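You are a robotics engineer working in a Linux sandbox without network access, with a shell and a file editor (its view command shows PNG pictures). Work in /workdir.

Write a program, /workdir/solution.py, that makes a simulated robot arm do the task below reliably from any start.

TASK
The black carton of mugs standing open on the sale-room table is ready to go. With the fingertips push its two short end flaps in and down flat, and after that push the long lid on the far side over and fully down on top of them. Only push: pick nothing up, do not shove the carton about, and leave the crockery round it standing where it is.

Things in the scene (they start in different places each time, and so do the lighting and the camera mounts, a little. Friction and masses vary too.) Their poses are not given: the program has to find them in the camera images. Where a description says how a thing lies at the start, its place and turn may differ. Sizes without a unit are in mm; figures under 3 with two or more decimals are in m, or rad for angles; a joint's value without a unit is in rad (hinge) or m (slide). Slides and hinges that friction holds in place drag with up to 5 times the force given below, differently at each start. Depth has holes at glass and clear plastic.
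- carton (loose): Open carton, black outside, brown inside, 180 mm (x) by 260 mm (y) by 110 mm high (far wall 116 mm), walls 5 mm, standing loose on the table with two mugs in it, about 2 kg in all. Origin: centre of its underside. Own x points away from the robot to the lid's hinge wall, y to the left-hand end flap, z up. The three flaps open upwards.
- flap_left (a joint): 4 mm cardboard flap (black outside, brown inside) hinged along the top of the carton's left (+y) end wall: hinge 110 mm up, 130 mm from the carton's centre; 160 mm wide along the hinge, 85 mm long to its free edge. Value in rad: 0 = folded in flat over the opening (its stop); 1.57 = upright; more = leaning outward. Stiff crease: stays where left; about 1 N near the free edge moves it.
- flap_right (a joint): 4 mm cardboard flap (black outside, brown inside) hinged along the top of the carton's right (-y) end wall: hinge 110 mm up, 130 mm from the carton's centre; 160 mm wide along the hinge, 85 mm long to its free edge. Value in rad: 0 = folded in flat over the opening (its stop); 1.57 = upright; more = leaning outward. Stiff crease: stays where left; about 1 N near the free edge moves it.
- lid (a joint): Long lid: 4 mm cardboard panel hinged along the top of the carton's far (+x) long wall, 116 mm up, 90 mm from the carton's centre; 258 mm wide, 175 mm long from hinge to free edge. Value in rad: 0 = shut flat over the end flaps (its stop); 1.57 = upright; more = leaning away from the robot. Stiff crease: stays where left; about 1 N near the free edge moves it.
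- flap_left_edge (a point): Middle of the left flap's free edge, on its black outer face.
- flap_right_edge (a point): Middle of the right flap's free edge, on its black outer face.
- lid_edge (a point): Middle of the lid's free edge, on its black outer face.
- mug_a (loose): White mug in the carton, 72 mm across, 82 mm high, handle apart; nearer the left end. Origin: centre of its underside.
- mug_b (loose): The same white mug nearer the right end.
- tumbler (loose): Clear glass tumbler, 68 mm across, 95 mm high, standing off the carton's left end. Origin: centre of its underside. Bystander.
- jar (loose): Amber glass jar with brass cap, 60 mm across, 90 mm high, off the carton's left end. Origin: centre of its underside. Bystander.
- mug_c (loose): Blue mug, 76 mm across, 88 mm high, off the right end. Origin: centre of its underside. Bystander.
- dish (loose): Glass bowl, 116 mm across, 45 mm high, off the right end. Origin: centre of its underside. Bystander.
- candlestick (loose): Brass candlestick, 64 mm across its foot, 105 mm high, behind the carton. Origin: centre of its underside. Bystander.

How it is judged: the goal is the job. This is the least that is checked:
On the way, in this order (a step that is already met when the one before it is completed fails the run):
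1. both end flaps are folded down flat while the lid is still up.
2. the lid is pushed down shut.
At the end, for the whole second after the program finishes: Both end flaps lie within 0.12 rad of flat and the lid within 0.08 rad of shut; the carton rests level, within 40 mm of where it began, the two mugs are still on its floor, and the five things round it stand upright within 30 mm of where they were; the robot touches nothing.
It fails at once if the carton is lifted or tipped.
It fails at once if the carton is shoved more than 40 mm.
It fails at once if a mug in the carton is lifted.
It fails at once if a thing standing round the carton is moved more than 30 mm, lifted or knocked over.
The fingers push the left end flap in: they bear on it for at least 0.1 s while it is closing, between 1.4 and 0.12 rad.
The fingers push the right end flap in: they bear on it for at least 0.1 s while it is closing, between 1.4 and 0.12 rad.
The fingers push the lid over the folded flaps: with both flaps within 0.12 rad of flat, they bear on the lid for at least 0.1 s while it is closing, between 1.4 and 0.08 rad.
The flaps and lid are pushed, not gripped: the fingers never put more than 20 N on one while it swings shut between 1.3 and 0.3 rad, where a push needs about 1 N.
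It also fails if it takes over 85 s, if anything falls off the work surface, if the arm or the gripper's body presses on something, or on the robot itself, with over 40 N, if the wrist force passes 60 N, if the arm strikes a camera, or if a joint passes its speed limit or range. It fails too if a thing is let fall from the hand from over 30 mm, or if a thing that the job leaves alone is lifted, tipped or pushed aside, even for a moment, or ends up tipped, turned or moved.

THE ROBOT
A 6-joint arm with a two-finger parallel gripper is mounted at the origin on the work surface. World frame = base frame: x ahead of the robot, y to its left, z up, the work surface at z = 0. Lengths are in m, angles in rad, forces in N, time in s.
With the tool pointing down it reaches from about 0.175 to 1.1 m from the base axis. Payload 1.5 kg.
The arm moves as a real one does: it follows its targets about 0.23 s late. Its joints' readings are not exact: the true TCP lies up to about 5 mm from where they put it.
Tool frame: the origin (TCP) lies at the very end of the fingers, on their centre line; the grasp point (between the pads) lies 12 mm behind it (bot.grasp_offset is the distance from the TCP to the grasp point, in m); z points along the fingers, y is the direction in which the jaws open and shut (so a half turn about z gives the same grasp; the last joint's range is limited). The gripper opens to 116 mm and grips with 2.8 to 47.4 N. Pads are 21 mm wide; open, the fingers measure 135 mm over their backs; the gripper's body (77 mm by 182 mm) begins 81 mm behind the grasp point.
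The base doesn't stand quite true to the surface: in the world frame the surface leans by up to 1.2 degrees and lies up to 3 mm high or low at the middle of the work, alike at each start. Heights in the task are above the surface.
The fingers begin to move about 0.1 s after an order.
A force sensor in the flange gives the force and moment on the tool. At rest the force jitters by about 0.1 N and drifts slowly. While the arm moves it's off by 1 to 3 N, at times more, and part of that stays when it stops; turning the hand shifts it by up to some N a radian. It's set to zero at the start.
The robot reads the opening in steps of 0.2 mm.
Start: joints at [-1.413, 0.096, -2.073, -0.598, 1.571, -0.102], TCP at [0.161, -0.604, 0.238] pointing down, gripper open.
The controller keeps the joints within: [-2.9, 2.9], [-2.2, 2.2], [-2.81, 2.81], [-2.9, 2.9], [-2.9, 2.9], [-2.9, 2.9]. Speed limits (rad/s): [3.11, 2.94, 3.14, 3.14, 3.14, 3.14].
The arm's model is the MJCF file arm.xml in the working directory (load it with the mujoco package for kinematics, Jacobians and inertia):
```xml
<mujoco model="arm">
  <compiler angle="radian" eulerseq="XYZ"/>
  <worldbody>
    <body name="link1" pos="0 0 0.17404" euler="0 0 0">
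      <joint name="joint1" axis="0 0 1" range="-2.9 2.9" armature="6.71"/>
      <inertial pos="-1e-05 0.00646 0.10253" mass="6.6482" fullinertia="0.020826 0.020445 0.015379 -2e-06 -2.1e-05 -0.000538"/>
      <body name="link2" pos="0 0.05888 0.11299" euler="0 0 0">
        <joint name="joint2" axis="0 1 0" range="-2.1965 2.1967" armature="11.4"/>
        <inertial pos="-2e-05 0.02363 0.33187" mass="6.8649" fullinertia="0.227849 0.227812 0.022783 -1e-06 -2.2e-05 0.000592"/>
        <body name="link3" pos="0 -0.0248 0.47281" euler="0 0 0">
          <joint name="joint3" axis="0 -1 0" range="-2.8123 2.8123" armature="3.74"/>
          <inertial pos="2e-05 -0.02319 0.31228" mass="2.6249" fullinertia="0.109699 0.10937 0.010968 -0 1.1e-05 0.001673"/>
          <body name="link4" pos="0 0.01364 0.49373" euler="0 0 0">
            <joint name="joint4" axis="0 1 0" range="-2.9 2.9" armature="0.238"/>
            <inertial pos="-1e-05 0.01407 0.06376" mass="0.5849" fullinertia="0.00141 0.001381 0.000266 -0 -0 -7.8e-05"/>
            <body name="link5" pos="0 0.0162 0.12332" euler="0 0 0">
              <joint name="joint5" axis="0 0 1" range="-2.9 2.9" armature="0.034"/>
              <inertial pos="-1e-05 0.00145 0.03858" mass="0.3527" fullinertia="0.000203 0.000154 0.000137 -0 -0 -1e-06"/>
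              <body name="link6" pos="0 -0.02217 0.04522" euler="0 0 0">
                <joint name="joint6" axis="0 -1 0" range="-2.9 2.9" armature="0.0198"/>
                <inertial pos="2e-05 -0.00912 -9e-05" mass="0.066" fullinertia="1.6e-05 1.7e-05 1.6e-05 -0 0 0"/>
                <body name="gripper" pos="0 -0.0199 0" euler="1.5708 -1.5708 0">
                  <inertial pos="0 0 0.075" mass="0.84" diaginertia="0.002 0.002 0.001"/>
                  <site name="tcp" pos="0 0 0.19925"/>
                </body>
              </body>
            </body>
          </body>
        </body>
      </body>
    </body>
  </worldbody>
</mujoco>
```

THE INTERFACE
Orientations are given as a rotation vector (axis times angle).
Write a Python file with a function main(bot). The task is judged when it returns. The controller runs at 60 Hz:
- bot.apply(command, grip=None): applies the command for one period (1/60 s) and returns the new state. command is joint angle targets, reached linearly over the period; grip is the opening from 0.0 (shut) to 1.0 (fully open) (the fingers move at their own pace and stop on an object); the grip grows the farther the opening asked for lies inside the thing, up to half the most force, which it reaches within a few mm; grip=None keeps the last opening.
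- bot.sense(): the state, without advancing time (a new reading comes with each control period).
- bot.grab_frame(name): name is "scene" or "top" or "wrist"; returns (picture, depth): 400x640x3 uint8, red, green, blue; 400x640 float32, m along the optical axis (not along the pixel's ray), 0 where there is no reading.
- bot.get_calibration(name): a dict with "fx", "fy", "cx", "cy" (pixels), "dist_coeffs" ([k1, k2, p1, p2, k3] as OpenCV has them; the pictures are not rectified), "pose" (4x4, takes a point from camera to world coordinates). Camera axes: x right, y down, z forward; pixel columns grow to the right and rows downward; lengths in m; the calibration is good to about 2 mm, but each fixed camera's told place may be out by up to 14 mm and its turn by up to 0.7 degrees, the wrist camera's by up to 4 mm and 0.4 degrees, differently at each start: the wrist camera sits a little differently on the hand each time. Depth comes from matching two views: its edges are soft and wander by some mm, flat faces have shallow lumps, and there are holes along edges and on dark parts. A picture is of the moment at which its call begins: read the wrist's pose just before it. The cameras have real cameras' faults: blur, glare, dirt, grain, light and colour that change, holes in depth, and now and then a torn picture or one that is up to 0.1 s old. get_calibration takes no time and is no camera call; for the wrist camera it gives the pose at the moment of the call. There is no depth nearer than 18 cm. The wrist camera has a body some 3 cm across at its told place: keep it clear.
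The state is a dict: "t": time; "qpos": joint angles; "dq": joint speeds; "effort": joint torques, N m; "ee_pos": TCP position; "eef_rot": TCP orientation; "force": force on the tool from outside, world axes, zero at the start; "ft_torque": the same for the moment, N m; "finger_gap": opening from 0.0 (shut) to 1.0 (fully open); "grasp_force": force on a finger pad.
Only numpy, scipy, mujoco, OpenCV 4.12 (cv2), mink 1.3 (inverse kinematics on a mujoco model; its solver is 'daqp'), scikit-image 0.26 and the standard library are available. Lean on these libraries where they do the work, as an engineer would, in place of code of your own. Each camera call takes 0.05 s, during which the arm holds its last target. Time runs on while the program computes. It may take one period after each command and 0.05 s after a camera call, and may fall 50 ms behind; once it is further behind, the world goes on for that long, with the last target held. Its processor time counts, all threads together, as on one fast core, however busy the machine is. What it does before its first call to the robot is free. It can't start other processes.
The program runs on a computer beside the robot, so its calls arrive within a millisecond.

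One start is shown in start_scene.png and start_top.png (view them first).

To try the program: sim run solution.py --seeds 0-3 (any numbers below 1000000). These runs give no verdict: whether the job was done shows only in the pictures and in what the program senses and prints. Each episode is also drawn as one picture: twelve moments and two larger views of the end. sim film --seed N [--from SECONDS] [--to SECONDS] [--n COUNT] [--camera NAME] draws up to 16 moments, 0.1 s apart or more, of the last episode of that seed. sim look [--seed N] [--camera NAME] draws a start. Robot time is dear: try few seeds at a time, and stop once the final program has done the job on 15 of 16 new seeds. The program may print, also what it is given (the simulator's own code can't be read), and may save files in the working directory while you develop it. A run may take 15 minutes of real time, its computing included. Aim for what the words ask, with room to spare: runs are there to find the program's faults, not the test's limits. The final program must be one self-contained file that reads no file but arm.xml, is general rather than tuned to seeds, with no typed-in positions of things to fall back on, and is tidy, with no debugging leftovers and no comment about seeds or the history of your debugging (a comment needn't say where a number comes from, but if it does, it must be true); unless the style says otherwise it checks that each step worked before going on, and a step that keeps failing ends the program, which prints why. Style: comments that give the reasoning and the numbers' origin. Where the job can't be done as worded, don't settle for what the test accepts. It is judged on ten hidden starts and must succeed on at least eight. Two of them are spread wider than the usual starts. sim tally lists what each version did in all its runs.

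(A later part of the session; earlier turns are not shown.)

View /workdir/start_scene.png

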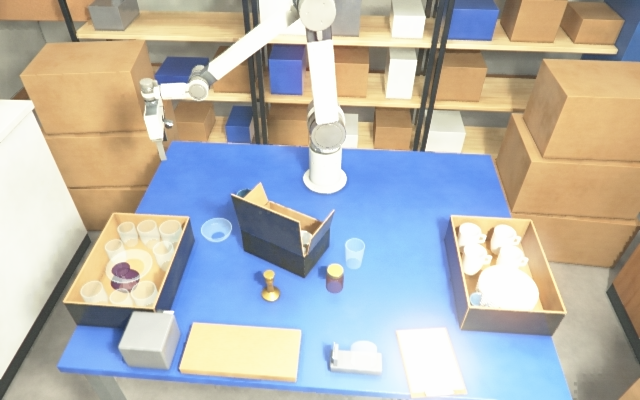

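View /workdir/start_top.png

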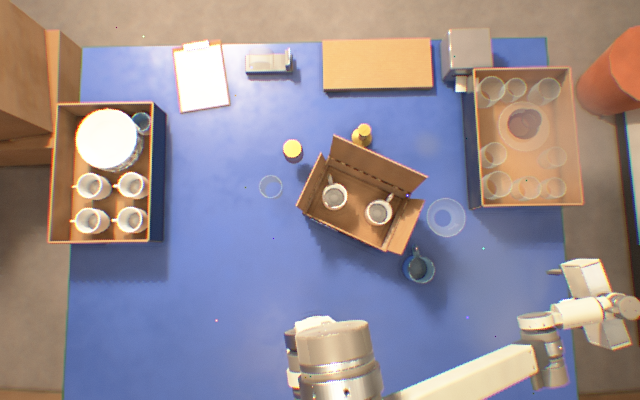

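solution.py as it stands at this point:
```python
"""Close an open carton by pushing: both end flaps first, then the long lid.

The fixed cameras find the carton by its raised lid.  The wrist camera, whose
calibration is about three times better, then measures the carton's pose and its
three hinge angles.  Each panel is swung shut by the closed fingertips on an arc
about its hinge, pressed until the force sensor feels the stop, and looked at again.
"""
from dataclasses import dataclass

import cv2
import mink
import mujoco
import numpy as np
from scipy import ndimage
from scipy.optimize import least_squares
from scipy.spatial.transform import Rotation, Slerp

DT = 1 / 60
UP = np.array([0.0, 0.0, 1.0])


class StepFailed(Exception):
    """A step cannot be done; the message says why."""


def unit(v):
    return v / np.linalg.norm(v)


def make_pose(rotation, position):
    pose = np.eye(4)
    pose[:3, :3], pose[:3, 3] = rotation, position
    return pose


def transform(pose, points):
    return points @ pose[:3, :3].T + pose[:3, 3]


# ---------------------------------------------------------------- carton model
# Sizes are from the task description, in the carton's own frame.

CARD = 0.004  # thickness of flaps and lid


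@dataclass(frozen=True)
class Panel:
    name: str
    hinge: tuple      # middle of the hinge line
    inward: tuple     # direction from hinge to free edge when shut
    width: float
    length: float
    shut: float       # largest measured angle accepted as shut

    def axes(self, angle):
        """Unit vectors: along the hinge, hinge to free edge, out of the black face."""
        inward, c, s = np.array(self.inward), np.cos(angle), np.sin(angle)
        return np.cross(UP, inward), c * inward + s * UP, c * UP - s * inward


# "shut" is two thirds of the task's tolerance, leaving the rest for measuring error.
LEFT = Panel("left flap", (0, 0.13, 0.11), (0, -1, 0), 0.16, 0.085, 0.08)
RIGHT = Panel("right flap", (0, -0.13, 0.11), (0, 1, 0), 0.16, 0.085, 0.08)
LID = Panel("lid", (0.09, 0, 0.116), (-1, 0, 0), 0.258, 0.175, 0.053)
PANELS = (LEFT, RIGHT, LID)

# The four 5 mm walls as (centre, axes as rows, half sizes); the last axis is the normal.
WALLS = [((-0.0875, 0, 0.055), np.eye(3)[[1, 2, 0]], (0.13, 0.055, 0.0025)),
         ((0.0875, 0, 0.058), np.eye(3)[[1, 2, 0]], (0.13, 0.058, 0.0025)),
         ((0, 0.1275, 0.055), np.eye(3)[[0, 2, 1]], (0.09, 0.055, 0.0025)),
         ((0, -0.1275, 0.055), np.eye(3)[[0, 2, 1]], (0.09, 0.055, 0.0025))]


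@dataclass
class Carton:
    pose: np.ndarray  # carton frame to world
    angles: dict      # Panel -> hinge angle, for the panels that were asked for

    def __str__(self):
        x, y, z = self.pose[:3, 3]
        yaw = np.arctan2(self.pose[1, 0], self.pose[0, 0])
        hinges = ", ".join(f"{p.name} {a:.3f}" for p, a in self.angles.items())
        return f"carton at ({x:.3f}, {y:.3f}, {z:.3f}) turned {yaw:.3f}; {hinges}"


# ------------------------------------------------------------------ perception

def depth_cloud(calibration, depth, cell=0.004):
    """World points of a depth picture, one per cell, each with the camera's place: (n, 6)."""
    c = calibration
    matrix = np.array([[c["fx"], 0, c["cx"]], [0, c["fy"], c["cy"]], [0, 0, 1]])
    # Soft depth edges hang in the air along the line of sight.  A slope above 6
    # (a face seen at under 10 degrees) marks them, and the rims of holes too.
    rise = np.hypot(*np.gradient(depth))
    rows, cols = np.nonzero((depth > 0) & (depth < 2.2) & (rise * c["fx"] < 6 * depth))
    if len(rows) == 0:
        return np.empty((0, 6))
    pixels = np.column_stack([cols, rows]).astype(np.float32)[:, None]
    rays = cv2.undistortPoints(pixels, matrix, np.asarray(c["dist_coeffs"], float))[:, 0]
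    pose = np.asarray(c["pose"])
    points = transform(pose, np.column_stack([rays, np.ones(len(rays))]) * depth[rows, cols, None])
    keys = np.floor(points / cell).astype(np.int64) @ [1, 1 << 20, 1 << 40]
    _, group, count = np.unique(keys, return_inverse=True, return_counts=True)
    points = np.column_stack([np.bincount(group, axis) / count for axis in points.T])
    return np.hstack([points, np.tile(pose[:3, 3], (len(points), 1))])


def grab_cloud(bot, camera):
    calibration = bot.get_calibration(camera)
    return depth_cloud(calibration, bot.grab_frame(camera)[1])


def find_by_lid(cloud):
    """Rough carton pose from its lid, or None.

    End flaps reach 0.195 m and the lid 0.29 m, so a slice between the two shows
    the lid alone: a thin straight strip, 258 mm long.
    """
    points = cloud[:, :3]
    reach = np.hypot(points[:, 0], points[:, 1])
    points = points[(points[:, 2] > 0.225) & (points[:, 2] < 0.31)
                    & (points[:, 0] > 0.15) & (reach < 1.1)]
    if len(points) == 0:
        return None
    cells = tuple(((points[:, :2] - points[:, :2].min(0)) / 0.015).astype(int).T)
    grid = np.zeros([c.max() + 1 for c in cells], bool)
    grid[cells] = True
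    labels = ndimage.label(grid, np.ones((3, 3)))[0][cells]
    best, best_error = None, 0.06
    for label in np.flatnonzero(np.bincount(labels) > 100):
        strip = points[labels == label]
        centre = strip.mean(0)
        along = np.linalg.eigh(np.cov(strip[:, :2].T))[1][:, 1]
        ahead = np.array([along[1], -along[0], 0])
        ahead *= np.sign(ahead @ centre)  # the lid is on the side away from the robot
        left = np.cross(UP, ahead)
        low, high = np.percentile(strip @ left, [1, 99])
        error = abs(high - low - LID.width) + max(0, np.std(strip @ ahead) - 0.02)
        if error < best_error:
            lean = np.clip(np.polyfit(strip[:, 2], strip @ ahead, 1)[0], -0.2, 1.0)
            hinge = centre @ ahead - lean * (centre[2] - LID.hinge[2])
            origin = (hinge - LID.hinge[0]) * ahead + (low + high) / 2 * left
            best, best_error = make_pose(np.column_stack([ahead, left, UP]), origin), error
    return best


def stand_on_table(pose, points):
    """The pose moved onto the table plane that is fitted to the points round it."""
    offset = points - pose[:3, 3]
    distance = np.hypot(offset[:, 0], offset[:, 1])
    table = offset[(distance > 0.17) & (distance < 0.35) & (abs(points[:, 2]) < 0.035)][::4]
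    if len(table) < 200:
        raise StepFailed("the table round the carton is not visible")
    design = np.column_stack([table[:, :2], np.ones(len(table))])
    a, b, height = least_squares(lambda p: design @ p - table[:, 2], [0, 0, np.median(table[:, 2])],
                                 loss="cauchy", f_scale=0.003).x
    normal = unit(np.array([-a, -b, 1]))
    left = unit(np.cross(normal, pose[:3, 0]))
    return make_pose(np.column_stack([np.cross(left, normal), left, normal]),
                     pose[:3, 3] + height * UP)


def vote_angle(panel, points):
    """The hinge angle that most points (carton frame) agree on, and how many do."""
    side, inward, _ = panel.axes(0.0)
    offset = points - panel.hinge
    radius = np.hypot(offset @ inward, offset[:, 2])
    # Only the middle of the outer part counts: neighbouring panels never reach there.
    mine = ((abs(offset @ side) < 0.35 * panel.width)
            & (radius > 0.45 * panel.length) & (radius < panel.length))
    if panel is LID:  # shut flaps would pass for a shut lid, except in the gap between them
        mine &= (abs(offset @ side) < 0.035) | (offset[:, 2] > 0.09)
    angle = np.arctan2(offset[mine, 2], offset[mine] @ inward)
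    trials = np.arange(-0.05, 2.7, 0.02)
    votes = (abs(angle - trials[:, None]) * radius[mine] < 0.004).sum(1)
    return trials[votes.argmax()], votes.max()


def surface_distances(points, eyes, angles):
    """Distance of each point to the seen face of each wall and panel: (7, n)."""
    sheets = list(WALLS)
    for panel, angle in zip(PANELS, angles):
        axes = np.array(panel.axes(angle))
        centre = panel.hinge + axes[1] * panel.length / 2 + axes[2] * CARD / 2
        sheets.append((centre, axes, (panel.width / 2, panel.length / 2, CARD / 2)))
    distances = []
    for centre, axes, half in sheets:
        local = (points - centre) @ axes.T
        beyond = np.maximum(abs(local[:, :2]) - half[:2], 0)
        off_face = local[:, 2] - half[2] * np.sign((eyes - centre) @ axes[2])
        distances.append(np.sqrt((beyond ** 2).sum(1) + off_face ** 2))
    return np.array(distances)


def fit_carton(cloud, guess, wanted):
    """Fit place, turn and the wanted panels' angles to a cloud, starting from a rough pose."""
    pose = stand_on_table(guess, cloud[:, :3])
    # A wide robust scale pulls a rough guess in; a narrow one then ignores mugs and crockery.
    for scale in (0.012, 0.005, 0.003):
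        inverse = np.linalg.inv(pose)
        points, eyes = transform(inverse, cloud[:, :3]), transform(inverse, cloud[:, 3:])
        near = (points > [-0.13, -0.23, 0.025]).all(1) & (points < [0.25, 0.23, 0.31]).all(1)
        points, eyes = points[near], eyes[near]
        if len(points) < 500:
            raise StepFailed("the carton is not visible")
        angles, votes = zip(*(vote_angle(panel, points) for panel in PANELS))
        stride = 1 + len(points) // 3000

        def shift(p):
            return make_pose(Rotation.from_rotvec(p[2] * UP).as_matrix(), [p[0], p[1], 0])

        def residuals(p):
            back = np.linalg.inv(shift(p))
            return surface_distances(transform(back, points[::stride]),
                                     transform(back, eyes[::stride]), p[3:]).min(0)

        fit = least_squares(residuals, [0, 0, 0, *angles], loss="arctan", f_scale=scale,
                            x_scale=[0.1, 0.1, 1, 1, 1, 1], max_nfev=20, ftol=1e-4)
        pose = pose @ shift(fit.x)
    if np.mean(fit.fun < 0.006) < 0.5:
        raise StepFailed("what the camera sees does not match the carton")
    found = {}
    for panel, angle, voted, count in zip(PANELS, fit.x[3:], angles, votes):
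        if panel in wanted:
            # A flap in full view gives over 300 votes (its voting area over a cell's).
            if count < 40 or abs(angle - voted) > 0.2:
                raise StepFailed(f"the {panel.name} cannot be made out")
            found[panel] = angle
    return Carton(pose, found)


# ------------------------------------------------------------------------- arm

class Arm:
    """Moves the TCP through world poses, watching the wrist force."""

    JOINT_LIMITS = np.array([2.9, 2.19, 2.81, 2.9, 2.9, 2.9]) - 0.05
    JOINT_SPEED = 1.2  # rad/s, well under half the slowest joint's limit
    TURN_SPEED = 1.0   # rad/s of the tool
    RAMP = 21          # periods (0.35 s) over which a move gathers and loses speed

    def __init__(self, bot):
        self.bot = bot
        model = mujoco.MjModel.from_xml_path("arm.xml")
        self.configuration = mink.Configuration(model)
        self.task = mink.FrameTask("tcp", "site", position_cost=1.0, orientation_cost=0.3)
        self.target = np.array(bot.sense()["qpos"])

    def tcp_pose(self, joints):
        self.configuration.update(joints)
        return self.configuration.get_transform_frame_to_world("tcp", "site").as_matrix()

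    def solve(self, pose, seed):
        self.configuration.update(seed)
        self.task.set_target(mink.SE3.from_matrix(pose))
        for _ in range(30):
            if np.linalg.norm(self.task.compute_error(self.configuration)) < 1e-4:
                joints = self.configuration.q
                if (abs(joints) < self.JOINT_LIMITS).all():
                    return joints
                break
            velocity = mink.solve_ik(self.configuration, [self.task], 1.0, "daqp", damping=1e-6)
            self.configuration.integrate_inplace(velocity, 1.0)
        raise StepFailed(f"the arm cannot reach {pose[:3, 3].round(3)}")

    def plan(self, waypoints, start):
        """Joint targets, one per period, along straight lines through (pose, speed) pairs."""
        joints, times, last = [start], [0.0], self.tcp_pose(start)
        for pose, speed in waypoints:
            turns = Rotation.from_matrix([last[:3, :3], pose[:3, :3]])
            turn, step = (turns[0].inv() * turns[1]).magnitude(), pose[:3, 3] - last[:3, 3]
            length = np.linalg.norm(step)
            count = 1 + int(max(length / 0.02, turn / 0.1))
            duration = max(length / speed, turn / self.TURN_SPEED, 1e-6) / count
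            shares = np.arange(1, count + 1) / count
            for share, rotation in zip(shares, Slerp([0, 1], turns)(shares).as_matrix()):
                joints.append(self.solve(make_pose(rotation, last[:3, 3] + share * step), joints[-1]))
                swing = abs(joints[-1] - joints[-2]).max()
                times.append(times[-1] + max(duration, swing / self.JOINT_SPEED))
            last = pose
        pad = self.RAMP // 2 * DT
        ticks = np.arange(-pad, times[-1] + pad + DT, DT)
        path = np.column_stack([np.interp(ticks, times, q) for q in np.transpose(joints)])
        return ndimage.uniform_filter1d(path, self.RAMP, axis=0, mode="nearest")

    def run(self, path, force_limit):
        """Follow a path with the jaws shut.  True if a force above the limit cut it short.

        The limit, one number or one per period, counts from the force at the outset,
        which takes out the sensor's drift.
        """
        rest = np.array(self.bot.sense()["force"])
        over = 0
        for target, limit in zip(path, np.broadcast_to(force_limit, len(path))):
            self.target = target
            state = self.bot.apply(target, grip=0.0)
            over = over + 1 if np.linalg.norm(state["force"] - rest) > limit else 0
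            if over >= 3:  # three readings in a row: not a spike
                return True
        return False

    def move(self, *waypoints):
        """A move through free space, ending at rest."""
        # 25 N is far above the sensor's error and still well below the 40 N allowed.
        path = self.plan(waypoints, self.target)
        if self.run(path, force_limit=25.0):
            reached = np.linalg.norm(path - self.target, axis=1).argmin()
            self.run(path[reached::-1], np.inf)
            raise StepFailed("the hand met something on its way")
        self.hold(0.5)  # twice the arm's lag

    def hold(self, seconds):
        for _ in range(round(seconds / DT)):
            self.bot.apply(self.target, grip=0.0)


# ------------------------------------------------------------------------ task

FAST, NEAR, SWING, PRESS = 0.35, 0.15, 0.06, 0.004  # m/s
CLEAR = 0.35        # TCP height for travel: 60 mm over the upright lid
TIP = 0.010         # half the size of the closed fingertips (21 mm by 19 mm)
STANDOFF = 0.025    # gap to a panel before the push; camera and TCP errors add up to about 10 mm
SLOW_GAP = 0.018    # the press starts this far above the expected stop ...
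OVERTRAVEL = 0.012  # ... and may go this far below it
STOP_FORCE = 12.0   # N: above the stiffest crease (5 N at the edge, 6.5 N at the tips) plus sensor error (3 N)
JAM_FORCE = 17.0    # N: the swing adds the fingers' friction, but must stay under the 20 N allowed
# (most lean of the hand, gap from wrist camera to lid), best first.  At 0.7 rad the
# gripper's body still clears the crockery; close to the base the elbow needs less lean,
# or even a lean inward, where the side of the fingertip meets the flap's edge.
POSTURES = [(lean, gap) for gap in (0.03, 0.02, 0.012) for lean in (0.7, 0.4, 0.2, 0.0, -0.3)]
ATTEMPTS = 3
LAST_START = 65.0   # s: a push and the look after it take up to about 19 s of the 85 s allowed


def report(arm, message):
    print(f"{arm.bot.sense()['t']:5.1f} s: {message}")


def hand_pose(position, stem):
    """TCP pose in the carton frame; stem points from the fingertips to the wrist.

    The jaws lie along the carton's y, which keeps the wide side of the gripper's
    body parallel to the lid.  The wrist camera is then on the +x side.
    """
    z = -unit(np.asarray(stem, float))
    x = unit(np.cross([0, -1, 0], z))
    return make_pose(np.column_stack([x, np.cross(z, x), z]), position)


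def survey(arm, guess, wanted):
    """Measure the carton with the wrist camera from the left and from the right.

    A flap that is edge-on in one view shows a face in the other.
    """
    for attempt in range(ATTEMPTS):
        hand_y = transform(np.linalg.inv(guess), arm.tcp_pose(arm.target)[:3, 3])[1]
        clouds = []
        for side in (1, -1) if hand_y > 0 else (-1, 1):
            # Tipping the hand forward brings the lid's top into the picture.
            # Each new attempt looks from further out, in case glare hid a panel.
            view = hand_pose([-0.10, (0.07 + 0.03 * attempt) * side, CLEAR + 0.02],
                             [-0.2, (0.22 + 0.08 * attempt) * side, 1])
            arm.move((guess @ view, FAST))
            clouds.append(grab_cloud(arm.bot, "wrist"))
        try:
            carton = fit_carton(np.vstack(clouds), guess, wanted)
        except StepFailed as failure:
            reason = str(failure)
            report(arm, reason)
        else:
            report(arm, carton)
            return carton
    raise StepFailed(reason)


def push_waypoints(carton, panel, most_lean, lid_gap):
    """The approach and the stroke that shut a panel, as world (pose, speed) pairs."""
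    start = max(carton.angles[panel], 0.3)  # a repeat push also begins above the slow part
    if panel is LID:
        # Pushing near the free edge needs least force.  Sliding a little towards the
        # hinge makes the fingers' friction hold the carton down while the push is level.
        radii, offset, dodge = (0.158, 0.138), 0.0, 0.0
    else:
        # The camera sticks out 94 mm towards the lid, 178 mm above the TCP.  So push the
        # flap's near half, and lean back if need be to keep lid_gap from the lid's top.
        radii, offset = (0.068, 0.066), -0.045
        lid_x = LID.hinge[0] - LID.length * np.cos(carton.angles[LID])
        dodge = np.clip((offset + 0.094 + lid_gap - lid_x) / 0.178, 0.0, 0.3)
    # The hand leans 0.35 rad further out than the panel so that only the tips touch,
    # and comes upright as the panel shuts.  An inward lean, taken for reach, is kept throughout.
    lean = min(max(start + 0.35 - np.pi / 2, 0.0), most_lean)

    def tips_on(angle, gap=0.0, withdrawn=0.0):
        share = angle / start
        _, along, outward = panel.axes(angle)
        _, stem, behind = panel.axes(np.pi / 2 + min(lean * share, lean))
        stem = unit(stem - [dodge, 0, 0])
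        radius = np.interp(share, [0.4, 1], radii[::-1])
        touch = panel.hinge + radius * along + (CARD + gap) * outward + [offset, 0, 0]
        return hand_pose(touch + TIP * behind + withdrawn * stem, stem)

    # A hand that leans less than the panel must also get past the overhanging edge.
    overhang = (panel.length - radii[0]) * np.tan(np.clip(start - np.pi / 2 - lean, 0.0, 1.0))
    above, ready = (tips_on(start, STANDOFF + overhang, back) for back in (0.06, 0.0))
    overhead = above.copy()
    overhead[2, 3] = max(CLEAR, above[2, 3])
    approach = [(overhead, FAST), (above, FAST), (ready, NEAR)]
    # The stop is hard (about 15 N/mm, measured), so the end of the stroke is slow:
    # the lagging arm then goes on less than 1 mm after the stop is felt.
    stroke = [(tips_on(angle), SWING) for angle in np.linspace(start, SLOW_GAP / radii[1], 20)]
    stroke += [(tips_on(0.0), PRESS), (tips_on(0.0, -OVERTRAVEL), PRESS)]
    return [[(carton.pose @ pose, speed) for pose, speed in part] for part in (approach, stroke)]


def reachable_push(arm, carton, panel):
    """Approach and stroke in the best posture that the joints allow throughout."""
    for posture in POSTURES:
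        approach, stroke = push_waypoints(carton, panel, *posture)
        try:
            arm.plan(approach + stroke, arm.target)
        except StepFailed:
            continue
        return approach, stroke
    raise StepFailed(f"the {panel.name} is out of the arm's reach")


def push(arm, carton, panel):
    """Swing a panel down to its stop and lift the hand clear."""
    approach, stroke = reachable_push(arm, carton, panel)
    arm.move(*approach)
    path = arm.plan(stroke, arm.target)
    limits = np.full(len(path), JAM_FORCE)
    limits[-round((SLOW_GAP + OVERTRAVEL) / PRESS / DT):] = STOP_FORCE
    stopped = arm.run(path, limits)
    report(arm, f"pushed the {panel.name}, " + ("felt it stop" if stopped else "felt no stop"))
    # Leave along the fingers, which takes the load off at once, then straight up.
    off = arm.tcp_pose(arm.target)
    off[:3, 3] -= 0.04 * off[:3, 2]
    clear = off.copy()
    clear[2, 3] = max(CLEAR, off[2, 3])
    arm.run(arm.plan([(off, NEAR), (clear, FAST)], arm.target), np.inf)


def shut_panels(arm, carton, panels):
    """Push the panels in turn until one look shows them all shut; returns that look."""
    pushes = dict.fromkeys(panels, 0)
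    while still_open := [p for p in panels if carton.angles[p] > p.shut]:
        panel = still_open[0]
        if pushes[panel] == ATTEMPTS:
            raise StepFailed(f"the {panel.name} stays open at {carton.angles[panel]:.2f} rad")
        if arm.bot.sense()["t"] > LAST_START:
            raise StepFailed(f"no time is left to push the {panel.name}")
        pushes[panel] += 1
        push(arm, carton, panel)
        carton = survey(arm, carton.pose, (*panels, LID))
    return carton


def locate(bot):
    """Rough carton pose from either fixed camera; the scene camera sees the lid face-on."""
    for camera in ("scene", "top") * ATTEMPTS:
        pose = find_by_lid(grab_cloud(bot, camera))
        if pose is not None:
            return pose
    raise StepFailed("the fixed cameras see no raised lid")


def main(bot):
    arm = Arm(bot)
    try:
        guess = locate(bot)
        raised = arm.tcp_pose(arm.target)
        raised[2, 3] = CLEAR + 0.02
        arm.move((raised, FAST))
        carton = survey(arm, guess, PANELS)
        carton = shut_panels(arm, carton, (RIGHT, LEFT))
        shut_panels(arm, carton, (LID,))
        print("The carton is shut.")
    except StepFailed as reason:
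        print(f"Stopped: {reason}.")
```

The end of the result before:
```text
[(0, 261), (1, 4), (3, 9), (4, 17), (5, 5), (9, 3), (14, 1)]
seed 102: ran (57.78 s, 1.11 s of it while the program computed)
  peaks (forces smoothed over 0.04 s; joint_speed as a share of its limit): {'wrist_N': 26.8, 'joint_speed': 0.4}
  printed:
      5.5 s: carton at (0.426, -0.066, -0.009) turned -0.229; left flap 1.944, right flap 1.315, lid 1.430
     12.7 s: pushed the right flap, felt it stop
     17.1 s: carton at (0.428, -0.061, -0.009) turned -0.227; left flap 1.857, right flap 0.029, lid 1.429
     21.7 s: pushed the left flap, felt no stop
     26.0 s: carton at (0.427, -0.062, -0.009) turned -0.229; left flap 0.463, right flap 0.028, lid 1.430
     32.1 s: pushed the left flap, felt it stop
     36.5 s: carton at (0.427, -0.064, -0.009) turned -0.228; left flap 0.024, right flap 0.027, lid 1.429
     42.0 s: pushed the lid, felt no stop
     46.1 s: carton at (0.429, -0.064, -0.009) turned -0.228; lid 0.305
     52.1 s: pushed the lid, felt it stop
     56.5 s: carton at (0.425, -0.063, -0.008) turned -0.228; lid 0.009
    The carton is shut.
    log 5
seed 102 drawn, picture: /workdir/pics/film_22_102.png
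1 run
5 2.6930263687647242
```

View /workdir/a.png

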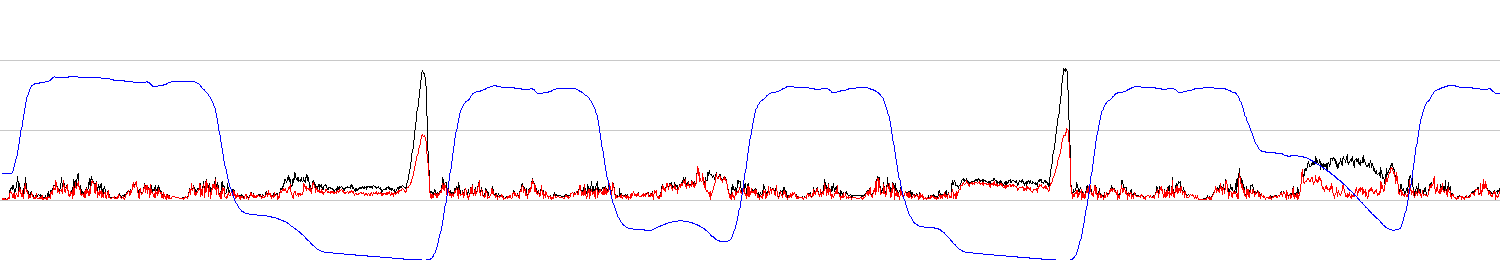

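```bash
cd /workdir; python - <<'E'
s=open('solution.py').read()
def rep(a,b):
    global s
    assert s.count(a)==1,a
    s=s.replace(a,b)
rep('''    # Leave along the fingers, which takes the load off at once, then straight up.
    off = arm.tcp_pose(arm.target)
    off[:3, 3] -= 0.04 * off[:3, 2]
    clear = off.copy()
    clear[2, 3] = max(CLEAR, off[2, 3])
    arm.run(arm.plan([(off, NEAR), (clear, FAST)], arm.target), np.inf)
''','''    # No force limit here: the load coming off would count as a change.
    arm.run(arm.plan(way_out(arm.tcp_pose(arm.target)), arm.target), np.inf)
''')
rep('''def reachable_push(''','''def way_out(pose):
    """Leave along the fingers, which takes the load off at once, then straight up."""
    off = pose.copy()
    off[:3, 3] -= 0.04 * off[:3, 2]
    clear = off.copy()
    clear[2, 3] = max(CLEAR, off[2, 3])
    return [(off, NEAR), (clear, FAST)]


def reachable_push(''')
rep("arm.plan(approach + stroke, arm.target)","arm.plan(approach + stroke + way_out(stroke[-1][0]), arm.target)")
rep("self.run(path[reached::-1], np.inf)","self.run(path[reached::-1], np.inf)  # back the way it came")
rep("about three times better, then","two to three times better, then")
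rep("TIP = 0.010         # half the size of the closed fingertips (21 mm by 19 mm)","TIP = 0.010         # half the size of the closed fingertips (the pads are 21 mm wide)")
rep("    # The camera sticks","    # The camera sticks") if False else None
open('solution.py','w').write(s)
E
sed -n '/^# ----.* task/,$p' solution.py; sim run solution.py --seeds 2000-2007 | grep -v -E "pushed.*felt it stop|drawn|printed"
```

```text
# ------------------------------------------------------------------------ task

FAST, NEAR, SWING, PRESS = 0.35, 0.15, 0.06, 0.004  # m/s
CLEAR = 0.35        # TCP height for travel: 60 mm over the upright lid
TIP = 0.010         # half the size of the closed fingertips (the pads are 21 mm wide)
STANDOFF = 0.025    # gap to a panel before the push; camera and TCP errors add up to about 10 mm
SLOW_GAP = 0.018    # the press starts this far above the expected stop ...
OVERTRAVEL = 0.012  # ... and may go this far below it
STOP_FORCE = 12.0   # N: above the stiffest crease (5 N at the edge, 6.5 N at the tips) plus sensor error (3 N)
JAM_FORCE = 17.0    # N: the swing adds the fingers' friction, but must stay under the 20 N allowed
# (most lean of the hand, gap from wrist camera to lid), best first.  At 0.7 rad the
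# gripper's body still clears the crockery; close to the base the elbow needs less lean,
# or even a lean inward, where the side of the fingertip meets the flap's edge.
POSTURES = [(lean, gap) for gap in (0.03, 0.02, 0.012) for lean in (0.7, 0.4, 0.2, 0.0, -0.3)]
ATTEMPTS = 3
LAST_START = 65.0   # s: a push and the look after it take up to about 19 s of the 85 s allowed


def report(arm, message):
    print(f"{arm.bot.sense()['t']:5.1f} s: {message}")


def hand_pose(position, stem):
    """TCP pose in the carton frame; stem points from the fingertips to the wrist.

    The jaws lie along the carton's y, which keeps the wide side of the gripper's
    body parallel to the lid.  The wrist camera is then on the +x side.
    """
    z = -unit(np.asarray(stem, float))
    x = unit(np.cross([0, -1, 0], z))
    return make_pose(np.column_stack([x, np.cross(z, x), z]), position)


def survey(arm, guess, wanted):
    """Measure the carton with the wrist camera from the left and from the right.

    A flap that is edge-on in one view shows a face in the other.
    """
    for attempt in range(ATTEMPTS):
        hand_y = transform(np.linalg.inv(guess), arm.tcp_pose(arm.target)[:3, 3])[1]
        clouds = []
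        for side in (1, -1) if hand_y > 0 else (-1, 1):
            # Tipping the hand forward brings the lid's top into the picture.
            # Each new attempt looks from further out, in case glare hid a panel.
            view = hand_pose([-0.10, (0.07 + 0.03 * attempt) * side, CLEAR + 0.02],
                             [-0.2, (0.22 + 0.08 * attempt) * side, 1])
            arm.move((guess @ view, FAST))
            clouds.append(grab_cloud(arm.bot, "wrist"))
        try:
            carton = fit_carton(np.vstack(clouds), guess, wanted)
        except StepFailed as failure:
            reason = str(failure)
            report(arm, reason)
        else:
            report(arm, carton)
            return carton
    raise StepFailed(reason)


def push_waypoints(carton, panel, most_lean, lid_gap):
    """The approach and the stroke that shut a panel, as world (pose, speed) pairs."""
    start = max(carton.angles[panel], 0.3)  # a repeat push also begins above the slow part
    if panel is LID:
        # Pushing near the free edge needs least force.  Sliding a little towards the
        # hinge makes the fingers' friction hold the carton down while the push is level.
        radii, offset, dodge = (0.158, 0.138), 0.0, 0.0
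    else:
        # The camera sticks out 94 mm towards the lid, 178 mm above the TCP.  So push the
        # flap's near half, and lean back if need be to keep lid_gap from the lid's top.
        radii, offset = (0.068, 0.066), -0.045
        lid_x = LID.hinge[0] - LID.length * np.cos(carton.angles[LID])
        dodge = np.clip((offset + 0.094 + lid_gap - lid_x) / 0.178, 0.0, 0.3)
    # The hand leans 0.35 rad further out than the panel so that only the tips touch,
    # and comes upright as the panel shuts.  An inward lean, taken for reach, is kept throughout.
    lean = min(max(start + 0.35 - np.pi / 2, 0.0), most_lean)

    def tips_on(angle, gap=0.0, withdrawn=0.0):
        share = angle / start
        _, along, outward = panel.axes(angle)
        _, stem, behind = panel.axes(np.pi / 2 + min(lean * share, lean))
        stem = unit(stem - [dodge, 0, 0])
        radius = np.interp(share, [0.4, 1], radii[::-1])
        touch = panel.hinge + radius * along + (CARD + gap) * outward + [offset, 0, 0]
        return hand_pose(touch + TIP * behind + withdrawn * stem, stem)

    # A hand that leans less than the panel must also get past the overhanging edge.
    overhang = (panel.length - radii[0]) * np.tan(np.clip(start - np.pi / 2 - lean, 0.0, 1.0))
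    above, ready = (tips_on(start, STANDOFF + overhang, back) for back in (0.06, 0.0))
    overhead = above.copy()
    overhead[2, 3] = max(CLEAR, above[2, 3])
    approach = [(overhead, FAST), (above, FAST), (ready, NEAR)]
    # The stop is hard (about 15 N/mm, measured), so the end of the stroke is slow:
    # the lagging arm then goes on less than 1 mm after the stop is felt.
    stroke = [(tips_on(angle), SWING) for angle in np.linspace(start, SLOW_GAP / radii[1], 20)]
    stroke += [(tips_on(0.0), PRESS), (tips_on(0.0, -OVERTRAVEL), PRESS)]
    return [[(carton.pose @ pose, speed) for pose, speed in part] for part in (approach, stroke)]


def way_out(pose):
    """Leave along the fingers, which takes the load off at once, then straight up."""
    off = pose.copy()
    off[:3, 3] -= 0.04 * off[:3, 2]
    clear = off.copy()
    clear[2, 3] = max(CLEAR, off[2, 3])
    return [(off, NEAR), (clear, FAST)]


def reachable_push(arm, carton, panel):
    """Approach and stroke in the best posture that the joints allow throughout."""
    for posture in POSTURES:
        approach, stroke = push_waypoints(carton, panel, *posture)
        try:
            arm.plan(approach + stroke + way_out(stroke[-1][0]), arm.target)
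        except StepFailed:
            continue
        return approach, stroke
    raise StepFailed(f"the {panel.name} is out of the arm's reach")


def push(arm, carton, panel):
    """Swing a panel down to its stop and lift the hand clear."""
    approach, stroke = reachable_push(arm, carton, panel)
    arm.move(*approach)
    path = arm.plan(stroke, arm.target)
    limits = np.full(len(path), JAM_FORCE)
    limits[-round((SLOW_GAP + OVERTRAVEL) / PRESS / DT):] = STOP_FORCE
    stopped = arm.run(path, limits)
    report(arm, f"pushed the {panel.name}, " + ("felt it stop" if stopped else "felt no stop"))
    # No force limit here: the load coming off would count as a change.
    arm.run(arm.plan(way_out(arm.tcp_pose(arm.target)), arm.target), np.inf)


def shut_panels(arm, carton, panels):
    """Push the panels in turn until one look shows them all shut; returns that look."""
    pushes = dict.fromkeys(panels, 0)
    while still_open := [p for p in panels if carton.angles[p] > p.shut]:
        panel = still_open[0]
        if pushes[panel] == ATTEMPTS:
            raise StepFailed(f"the {panel.name} stays open at {carton.angles[panel]:.2f} rad")
        if arm.bot.sense()["t"] > LAST_START:
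            raise StepFailed(f"no time is left to push the {panel.name}")
        pushes[panel] += 1
        push(arm, carton, panel)
        carton = survey(arm, carton.pose, (*panels, LID))
    return carton


def locate(bot):
    """Rough carton pose from either fixed camera; the scene camera sees the lid face-on."""
    for camera in ("scene", "top") * ATTEMPTS:
        pose = find_by_lid(grab_cloud(bot, camera))
        if pose is not None:
            return pose
    raise StepFailed("the fixed cameras see no raised lid")


def main(bot):
    arm = Arm(bot)
    try:
        guess = locate(bot)
        raised = arm.tcp_pose(arm.target)
        raised[2, 3] = CLEAR + 0.02
        arm.move((raised, FAST))
        carton = survey(arm, guess, PANELS)
        carton = shut_panels(arm, carton, (RIGHT, LEFT))
        shut_panels(arm, carton, (LID,))
        print("The carton is shut.")
    except StepFailed as reason:
        print(f"Stopped: {reason}.")
seed 2000: ran (46.26 s, 0.91 s of it while the program computed)
  peaks (forces smoothed over 0.04 s; joint_speed as a share of its limit): {'wrist_N': 21.74, 'joint_speed': 0.4}
      5.6 s: carton at (0.493, 0.038, -0.003) turned 0.017; left flap 1.444, right flap 1.319, lid 1.633
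     18.0 s: carton at (0.493, 0.039, -0.003) turned 0.018; left flap 1.416, right flap 0.018, lid 1.632
     30.2 s: carton at (0.493, 0.039, -0.003) turned 0.019; left flap 0.021, right flap 0.018, lid 1.632
     45.0 s: carton at (0.490, 0.036, -0.003) turned 0.018; lid 0.007
    The carton is shut.
seed 2001: ran (44.75 s, 0.55 s of it while the program computed)
  peaks (forces smoothed over 0.04 s; joint_speed as a share of its limit): {'wrist_N': 22.48, 'joint_speed': 0.37}
      5.4 s: carton at (0.487, -0.048, -0.003) turned 0.384; left flap 1.869, right flap 1.155, lid 1.443
     17.1 s: carton at (0.487, -0.047, -0.003) turned 0.383; left flap 1.853, right flap 0.013, lid 1.443
     29.7 s: carton at (0.487, -0.048, -0.003) turned 0.382; left flap 0.019, right flap 0.012, lid 1.443
     43.5 s: carton at (0.485, -0.050, -0.003) turned 0.384; lid 0.004
    The carton is shut.
seed 2002: ran (45.91 s, 0.56 s of it while the program computed)
  peaks (forces smoothed over 0.04 s; joint_speed as a share of its limit): {'wrist_N': 22.25, 'joint_speed': 0.41}
      5.6 s: carton at (0.478, 0.050, -0.004) turned -0.374; left flap 1.214, right flap 1.356, lid 1.669
     17.9 s: carton at (0.479, 0.051, -0.004) turned -0.375; left flap 1.193, right flap 0.019, lid 1.670
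     29.8 s: carton at (0.478, 0.050, -0.004) turned -0.374; left flap 0.018, right flap 0.019, lid 1.671
     44.6 s: carton at (0.476, 0.050, -0.004) turned -0.373; lid 0.004
    The carton is shut.
seed 2003: ran (45.11 s, 0.74 s of it while the program computed)
  peaks (forces smoothed over 0.04 s; joint_speed as a share of its limit): {'wrist_N': 24.02, 'joint_speed': 0.41}
      5.9 s: carton at (0.426, 0.150, -0.008) turned 0.085; left flap 1.284, right flap 1.824, lid 1.658
     18.2 s: carton at (0.425, 0.152, -0.008) turned 0.085; left flap 1.259, right flap 0.017, lid 1.658
     29.6 s: carton at (0.425, 0.150, -0.008) turned 0.085; left flap 0.015, right flap 0.017, lid 1.659
     43.8 s: carton at (0.423, 0.150, -0.008) turned 0.089; lid 0.003
    The carton is shut.
seed 2004: ran (45.93 s, 0.74 s of it while the program computed)
  peaks (forces smoothed over 0.04 s; joint_speed as a share of its limit): {'wrist_N': 22.61, 'joint_speed': 0.34}
      5.6 s: carton at (0.468, 0.060, -0.003) turned 0.462; left flap 1.565, right flap 1.153, lid 1.578
     17.7 s: carton at (0.467, 0.060, -0.003) turned 0.462; left flap 1.565, right flap 0.009, lid 1.578
     30.1 s: carton at (0.468, 0.059, -0.003) turned 0.462; left flap 0.008, right flap 0.007, lid 1.578
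     44.6 s: carton at (0.467, 0.058, -0.003) turned 0.460; lid -0.001
    The carton is shut.
seed 2005: ran (47.25 s, 0.88 s of it while the program computed)
  peaks (forces smoothed over 0.04 s; joint_speed as a share of its limit): {'wrist_N': 26.12, 'joint_speed': 0.37}
      5.3 s: carton at (0.459, -0.075, -0.001) turned 0.004; left flap 1.186, right flap 1.181, lid 1.624
     18.0 s: carton at (0.459, -0.075, -0.001) turned 0.004; left flap 1.179, right flap 0.009, lid 1.623
     30.5 s: carton at (0.459, -0.074, -0.001) turned 0.005; left flap 0.003, right flap 0.008, lid 1.625
     46.0 s: carton at (0.458, -0.076, -0.000) turned 0.005; lid 0.004
    The carton is shut.
seed 2006: ran (46.07 s, 0.75 s of it while the program computed)
  peaks (forces smoothed over 0.04 s; joint_speed as a share of its limit): {'wrist_N': 22.36, 'joint_speed': 0.36}
      5.4 s: carton at (0.489, 0.023, -0.003) turned 0.252; left flap 1.631, right flap 1.340, lid 1.704
     17.5 s: carton at (0.489, 0.024, -0.004) turned 0.251; left flap 1.618, right flap 0.019, lid 1.702
     29.9 s: carton at (0.488, 0.024, -0.003) turned 0.253; left flap 0.020, right flap 0.019, lid 1.702
     44.8 s: carton at (0.486, 0.021, -0.003) turned 0.254; lid 0.004
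    The carton is shut.
seed 2007: ran (45.08 s, 0.84 s of it while the program computed)
  peaks (forces smoothed over 0.04 s; joint_speed as a share of its limit): {'wrist_N': 23.54, 'joint_speed': 0.38}
      5.3 s: carton at (0.479, -0.076, -0.003) turned -0.182; left flap 1.648, right flap 1.312, lid 1.457
     17.4 s: carton at (0.479, -0.075, -0.003) turned -0.183; left flap 1.632, right flap 0.012, lid 1.458
     29.6 s: carton at (0.478, -0.077, -0.003) turned -0.183; left flap 0.014, right flap 0.012, lid 1.459
     43.8 s: carton at (0.477, -0.076, -0.003) turned -0.181; lid 0.003
    The carton is shut.
8 run
```

```bash
cd /workdir; sim run solution.py --seeds 2008-2015 | grep -v -E "pushed.*felt it stop|drawn|printed"; sim tally solution.py; python - <<'E'
import cv2,numpy as np,glob
def g(s):
    im=cv2.imread(glob.glob(f'/workdir/pics/film_*_{s}.png')[0]); return np.hstack([im[50:200,50:250],im[600-100:650,950:1150],cv2.resize(im[675:,:600],(200,150))])
cv2.imwrite('a.png',cv2.resize(np.vstack([np.hstack([g(s),g(s+8)]) for s in range(2000,2008)]),None,fx=1.4,fy=1.4))
E
```

View /workdir/a.png

```text
seed 2008: ran (46.68 s, 0.71 s of it while the program computed)
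  peaks (forces smoothed over 0.04 s; joint_speed as a share of its limit): {'wrist_N': 22.72, 'joint_speed': 0.4}
      5.6 s: carton at (0.514, 0.023, -0.001) turned -0.312; left flap 1.180, right flap 1.690, lid 1.478
     18.6 s: carton at (0.514, 0.024, -0.001) turned -0.312; left flap 1.170, right flap 0.006, lid 1.478
     30.8 s: carton at (0.513, 0.022, -0.001) turned -0.312; left flap 0.006, right flap 0.007, lid 1.479
     45.4 s: carton at (0.511, 0.022, -0.001) turned -0.311; lid 0.007
    The carton is shut.
seed 2009: ran (46.05 s, 0.8 s of it while the program computed)
  peaks (forces smoothed over 0.04 s; joint_speed as a share of its limit): {'wrist_N': 23.8, 'joint_speed': 0.4}
      5.6 s: carton at (0.476, 0.055, -0.005) turned -0.015; left flap 1.215, right flap 1.870, lid 1.535
     18.6 s: carton at (0.476, 0.056, -0.005) turned -0.015; left flap 1.191, right flap 0.024, lid 1.534
     30.4 s: carton at (0.476, 0.054, -0.005) turned -0.015; left flap 0.014, right flap 0.024, lid 1.535
     44.8 s: carton at (0.474, 0.053, -0.004) turned -0.020; lid 0.006
    The carton is shut.
seed 2010: ran (45.73 s, 0.81 s of it while the program computed)
  peaks (forces smoothed over 0.04 s; joint_speed as a share of its limit): {'wrist_N': 21.67, 'joint_speed': 0.35}
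      5.6 s: carton at (0.516, 0.053, -0.003) turned 0.266; left flap 1.134, right flap 1.706, lid 1.611
     18.1 s: carton at (0.516, 0.054, -0.003) turned 0.265; left flap 1.117, right flap 0.012, lid 1.611
     29.9 s: carton at (0.517, 0.053, -0.003) turned 0.266; left flap 0.016, right flap 0.013, lid 1.612
     44.4 s: carton at (0.514, 0.052, -0.003) turned 0.272; lid 0.003
    The carton is shut.
seed 2011: ran (47.65 s, 0.62 s of it while the program computed)
  peaks (forces smoothed over 0.04 s; joint_speed as a share of its limit): {'wrist_N': 21.47, 'joint_speed': 0.36}
      5.5 s: carton at (0.573, 0.032, -0.001) turned 0.131; left flap 1.880, right flap 1.843, lid 1.570
     18.7 s: carton at (0.572, 0.032, -0.001) turned 0.131; left flap 1.872, right flap 0.002, lid 1.572
     31.6 s: carton at (0.572, 0.031, -0.001) turned 0.131; left flap 0.000, right flap 0.001, lid 1.572
     46.4 s: carton at (0.571, 0.029, -0.001) turned 0.136; lid 0.004
    The carton is shut.
seed 2012: ran (49.33 s, 0.68 s of it while the program computed)
  peaks (forces smoothed over 0.04 s; joint_speed as a share of its limit): {'wrist_N': 26.64, 'joint_speed': 0.41}
      5.4 s: carton at (0.433, -0.081, -0.000) turned -0.393; left flap 1.578, right flap 1.621, lid 1.603
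     19.1 s: carton at (0.434, -0.080, 0.000) turned -0.393; left flap 1.561, right flap 0.013, lid 1.603
     32.3 s: carton at (0.433, -0.082, 0.000) turned -0.392; left flap 0.015, right flap 0.013, lid 1.605
     48.0 s: carton at (0.431, -0.081, -0.000) turned -0.388; lid 0.004
    The carton is shut.
seed 2013: ran (47.03 s, 0.8 s of it while the program computed)
  peaks (forces smoothed over 0.04 s; joint_speed as a share of its limit): {'wrist_N': 25.17, 'joint_speed': 0.38}
      5.4 s: carton at (0.458, -0.042, -0.001) turned 0.307; left flap 1.496, right flap 1.539, lid 1.515
     18.2 s: carton at (0.457, -0.041, -0.001) turned 0.307; left flap 1.483, right flap 0.002, lid 1.516
     30.9 s: carton at (0.457, -0.042, -0.001) turned 0.307; left flap 0.003, right flap 0.003, lid 1.516
     45.7 s: carton at (0.456, -0.041, -0.001) turned 0.309; lid 0.003
    The carton is shut.
seed 2014: ran (43.72 s, 0.9 s of it while the program computed)
  peaks (forces smoothed over 0.04 s; joint_speed as a share of its limit): {'wrist_N': 20.79, 'joint_speed': 0.35}
      5.8 s: carton at (0.511, 0.119, -0.007) turned 0.376; left flap 1.830, right flap 1.413, lid 1.547
     17.3 s: carton at (0.510, 0.120, -0.007) turned 0.376; left flap 1.796, right flap 0.007, lid 1.548
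     28.9 s: carton at (0.510, 0.119, -0.007) turned 0.376; left flap 0.013, right flap 0.007, lid 1.548
     42.4 s: carton at (0.508, 0.119, -0.007) turned 0.377; lid 0.003
    The carton is shut.
seed 2015: ran (48.83 s, 0.81 s of it while the program computed)
  peaks (forces smoothed over 0.04 s; joint_speed as a share of its limit): {'wrist_N': 24.79, 'joint_speed': 0.41}
      5.8 s: carton at (0.486, 0.037, -0.001) turned 0.649; left flap 1.540, right flap 1.774, lid 1.740
     19.0 s: carton at (0.486, 0.037, -0.001) turned 0.650; left flap 1.540, right flap 0.005, lid 1.741
     32.0 s: carton at (0.486, 0.037, -0.001) turned 0.649; left flap 0.001, right flap 0.004, lid 1.742
     47.5 s: carton at (0.484, 0.035, -0.001) turned 0.648; lid 0.004
    The carton is shut.
8 run
version 1, cap.py: 8 runs, on seeds 0-7; peak wrist force 0 N, highest fall 0 mm, largest shift of a thing to be left alone 0 mm
version 2, dev.py: 1 runs, on seeds 3; peak wrist force 36 N, highest fall 0 mm, largest shift of a thing to be left alone 0 mm
version 3, dev.py: 4 runs, on seeds 4-7; peak wrist force 28 N, highest fall 0 mm, largest shift of a thing to be left alone 0 mm
version 4, solution.py: 8 runs, on seeds 100-107; peak wrist force 26 N, highest fall 0 mm, largest shift of a thing to be left alone 0 mm
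version 5, dev.py: 1 runs, on seeds 102; peak wrist force 27 N, highest fall 0 mm, largest shift of a thing to be left alone 0 mm
version 6, solution.py as it stands: 16 runs, on seeds 2000-2015; peak wrist force 27 N, highest fall 0 mm, largest shift of a thing to be left alone 0 mm
```

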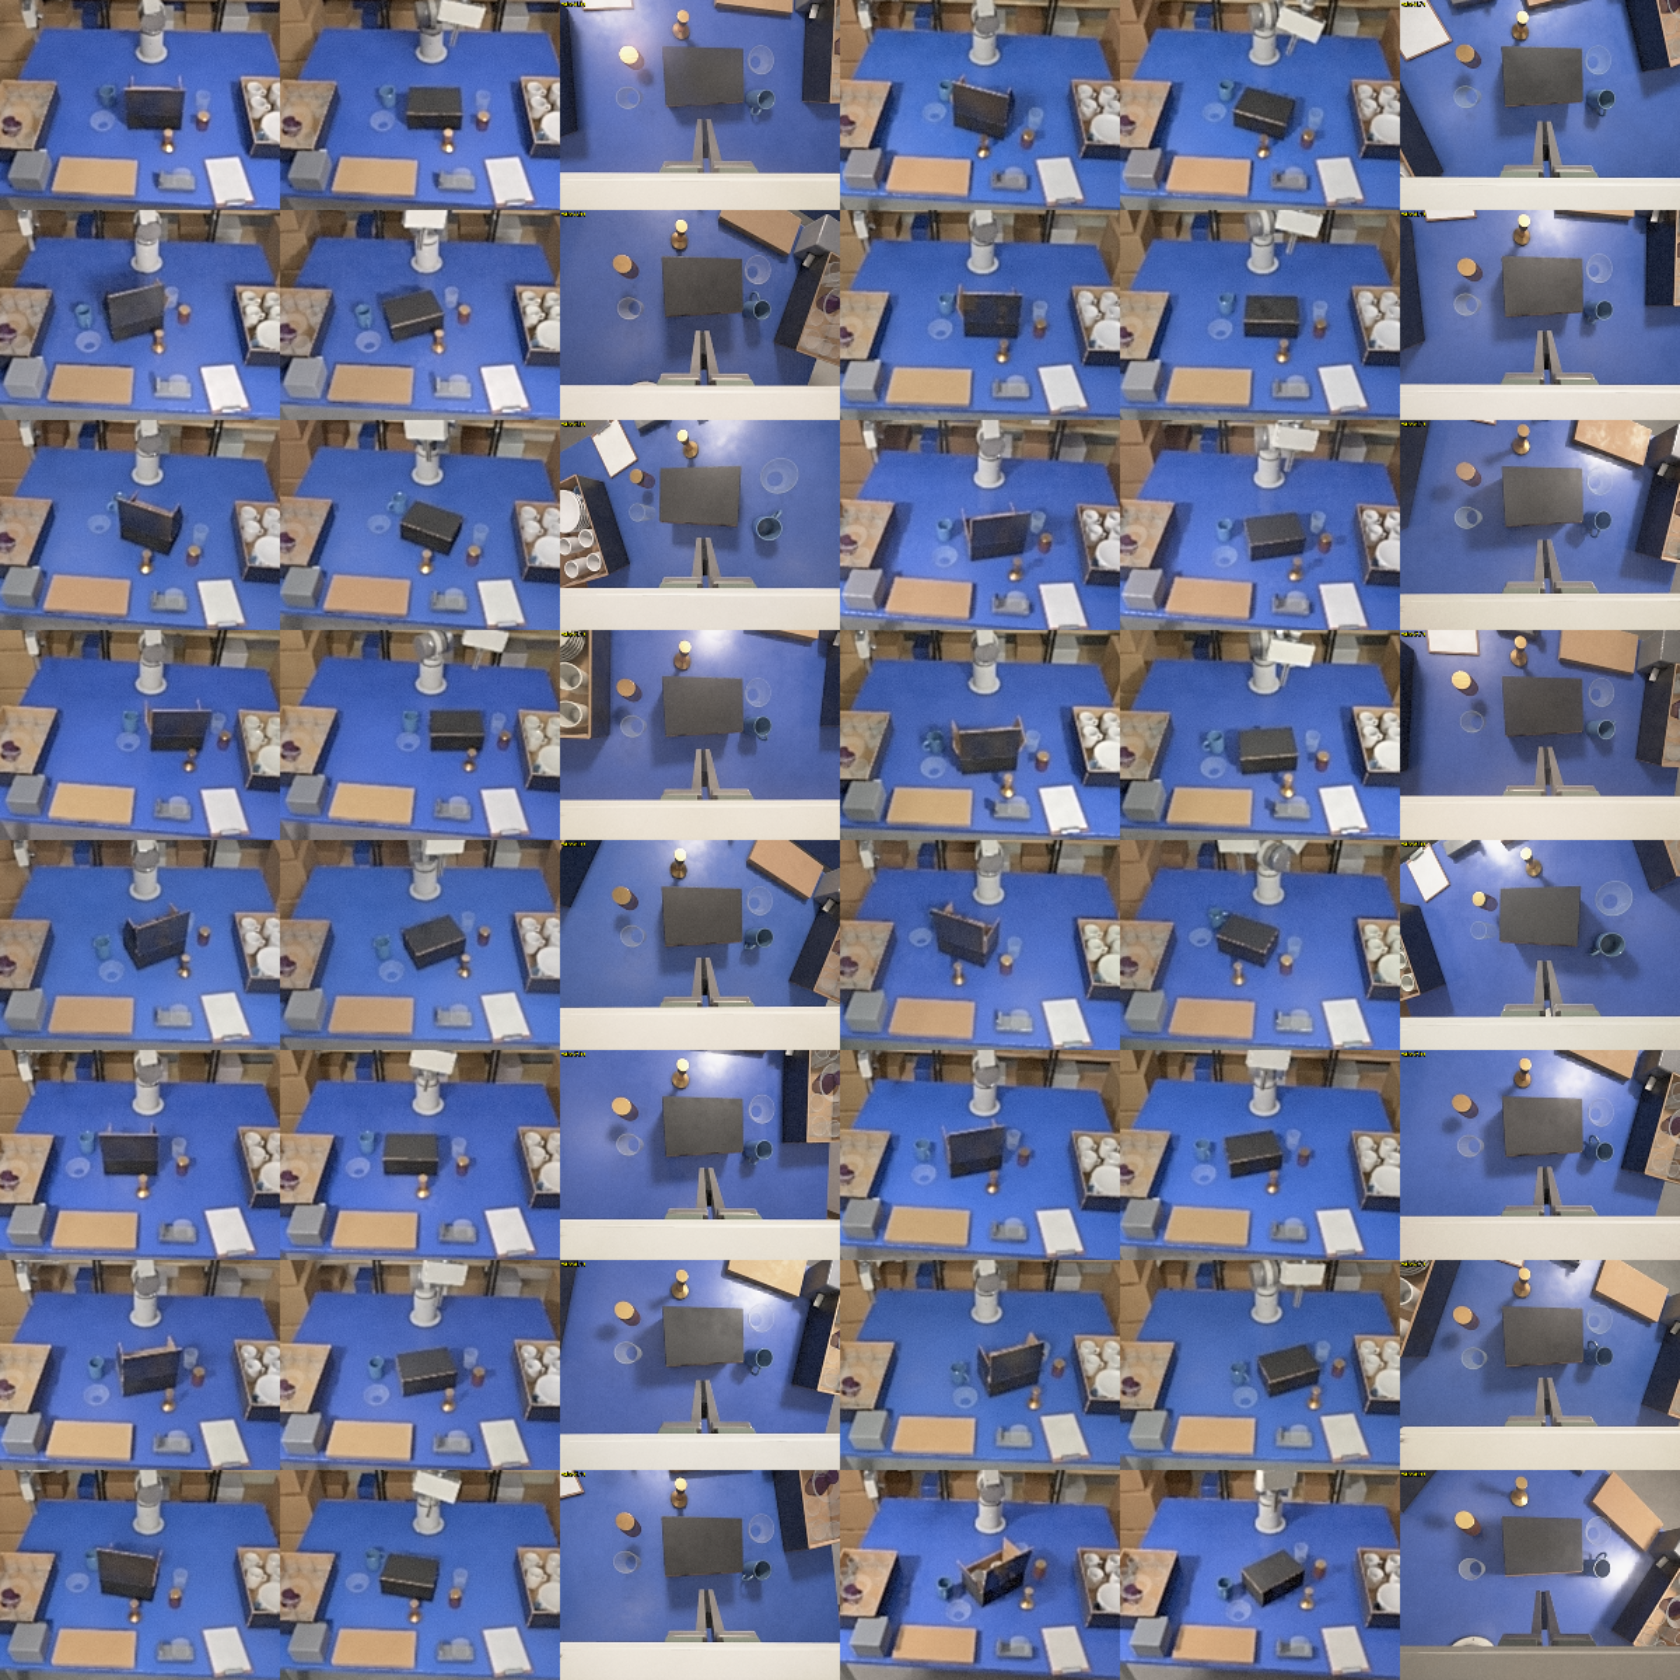

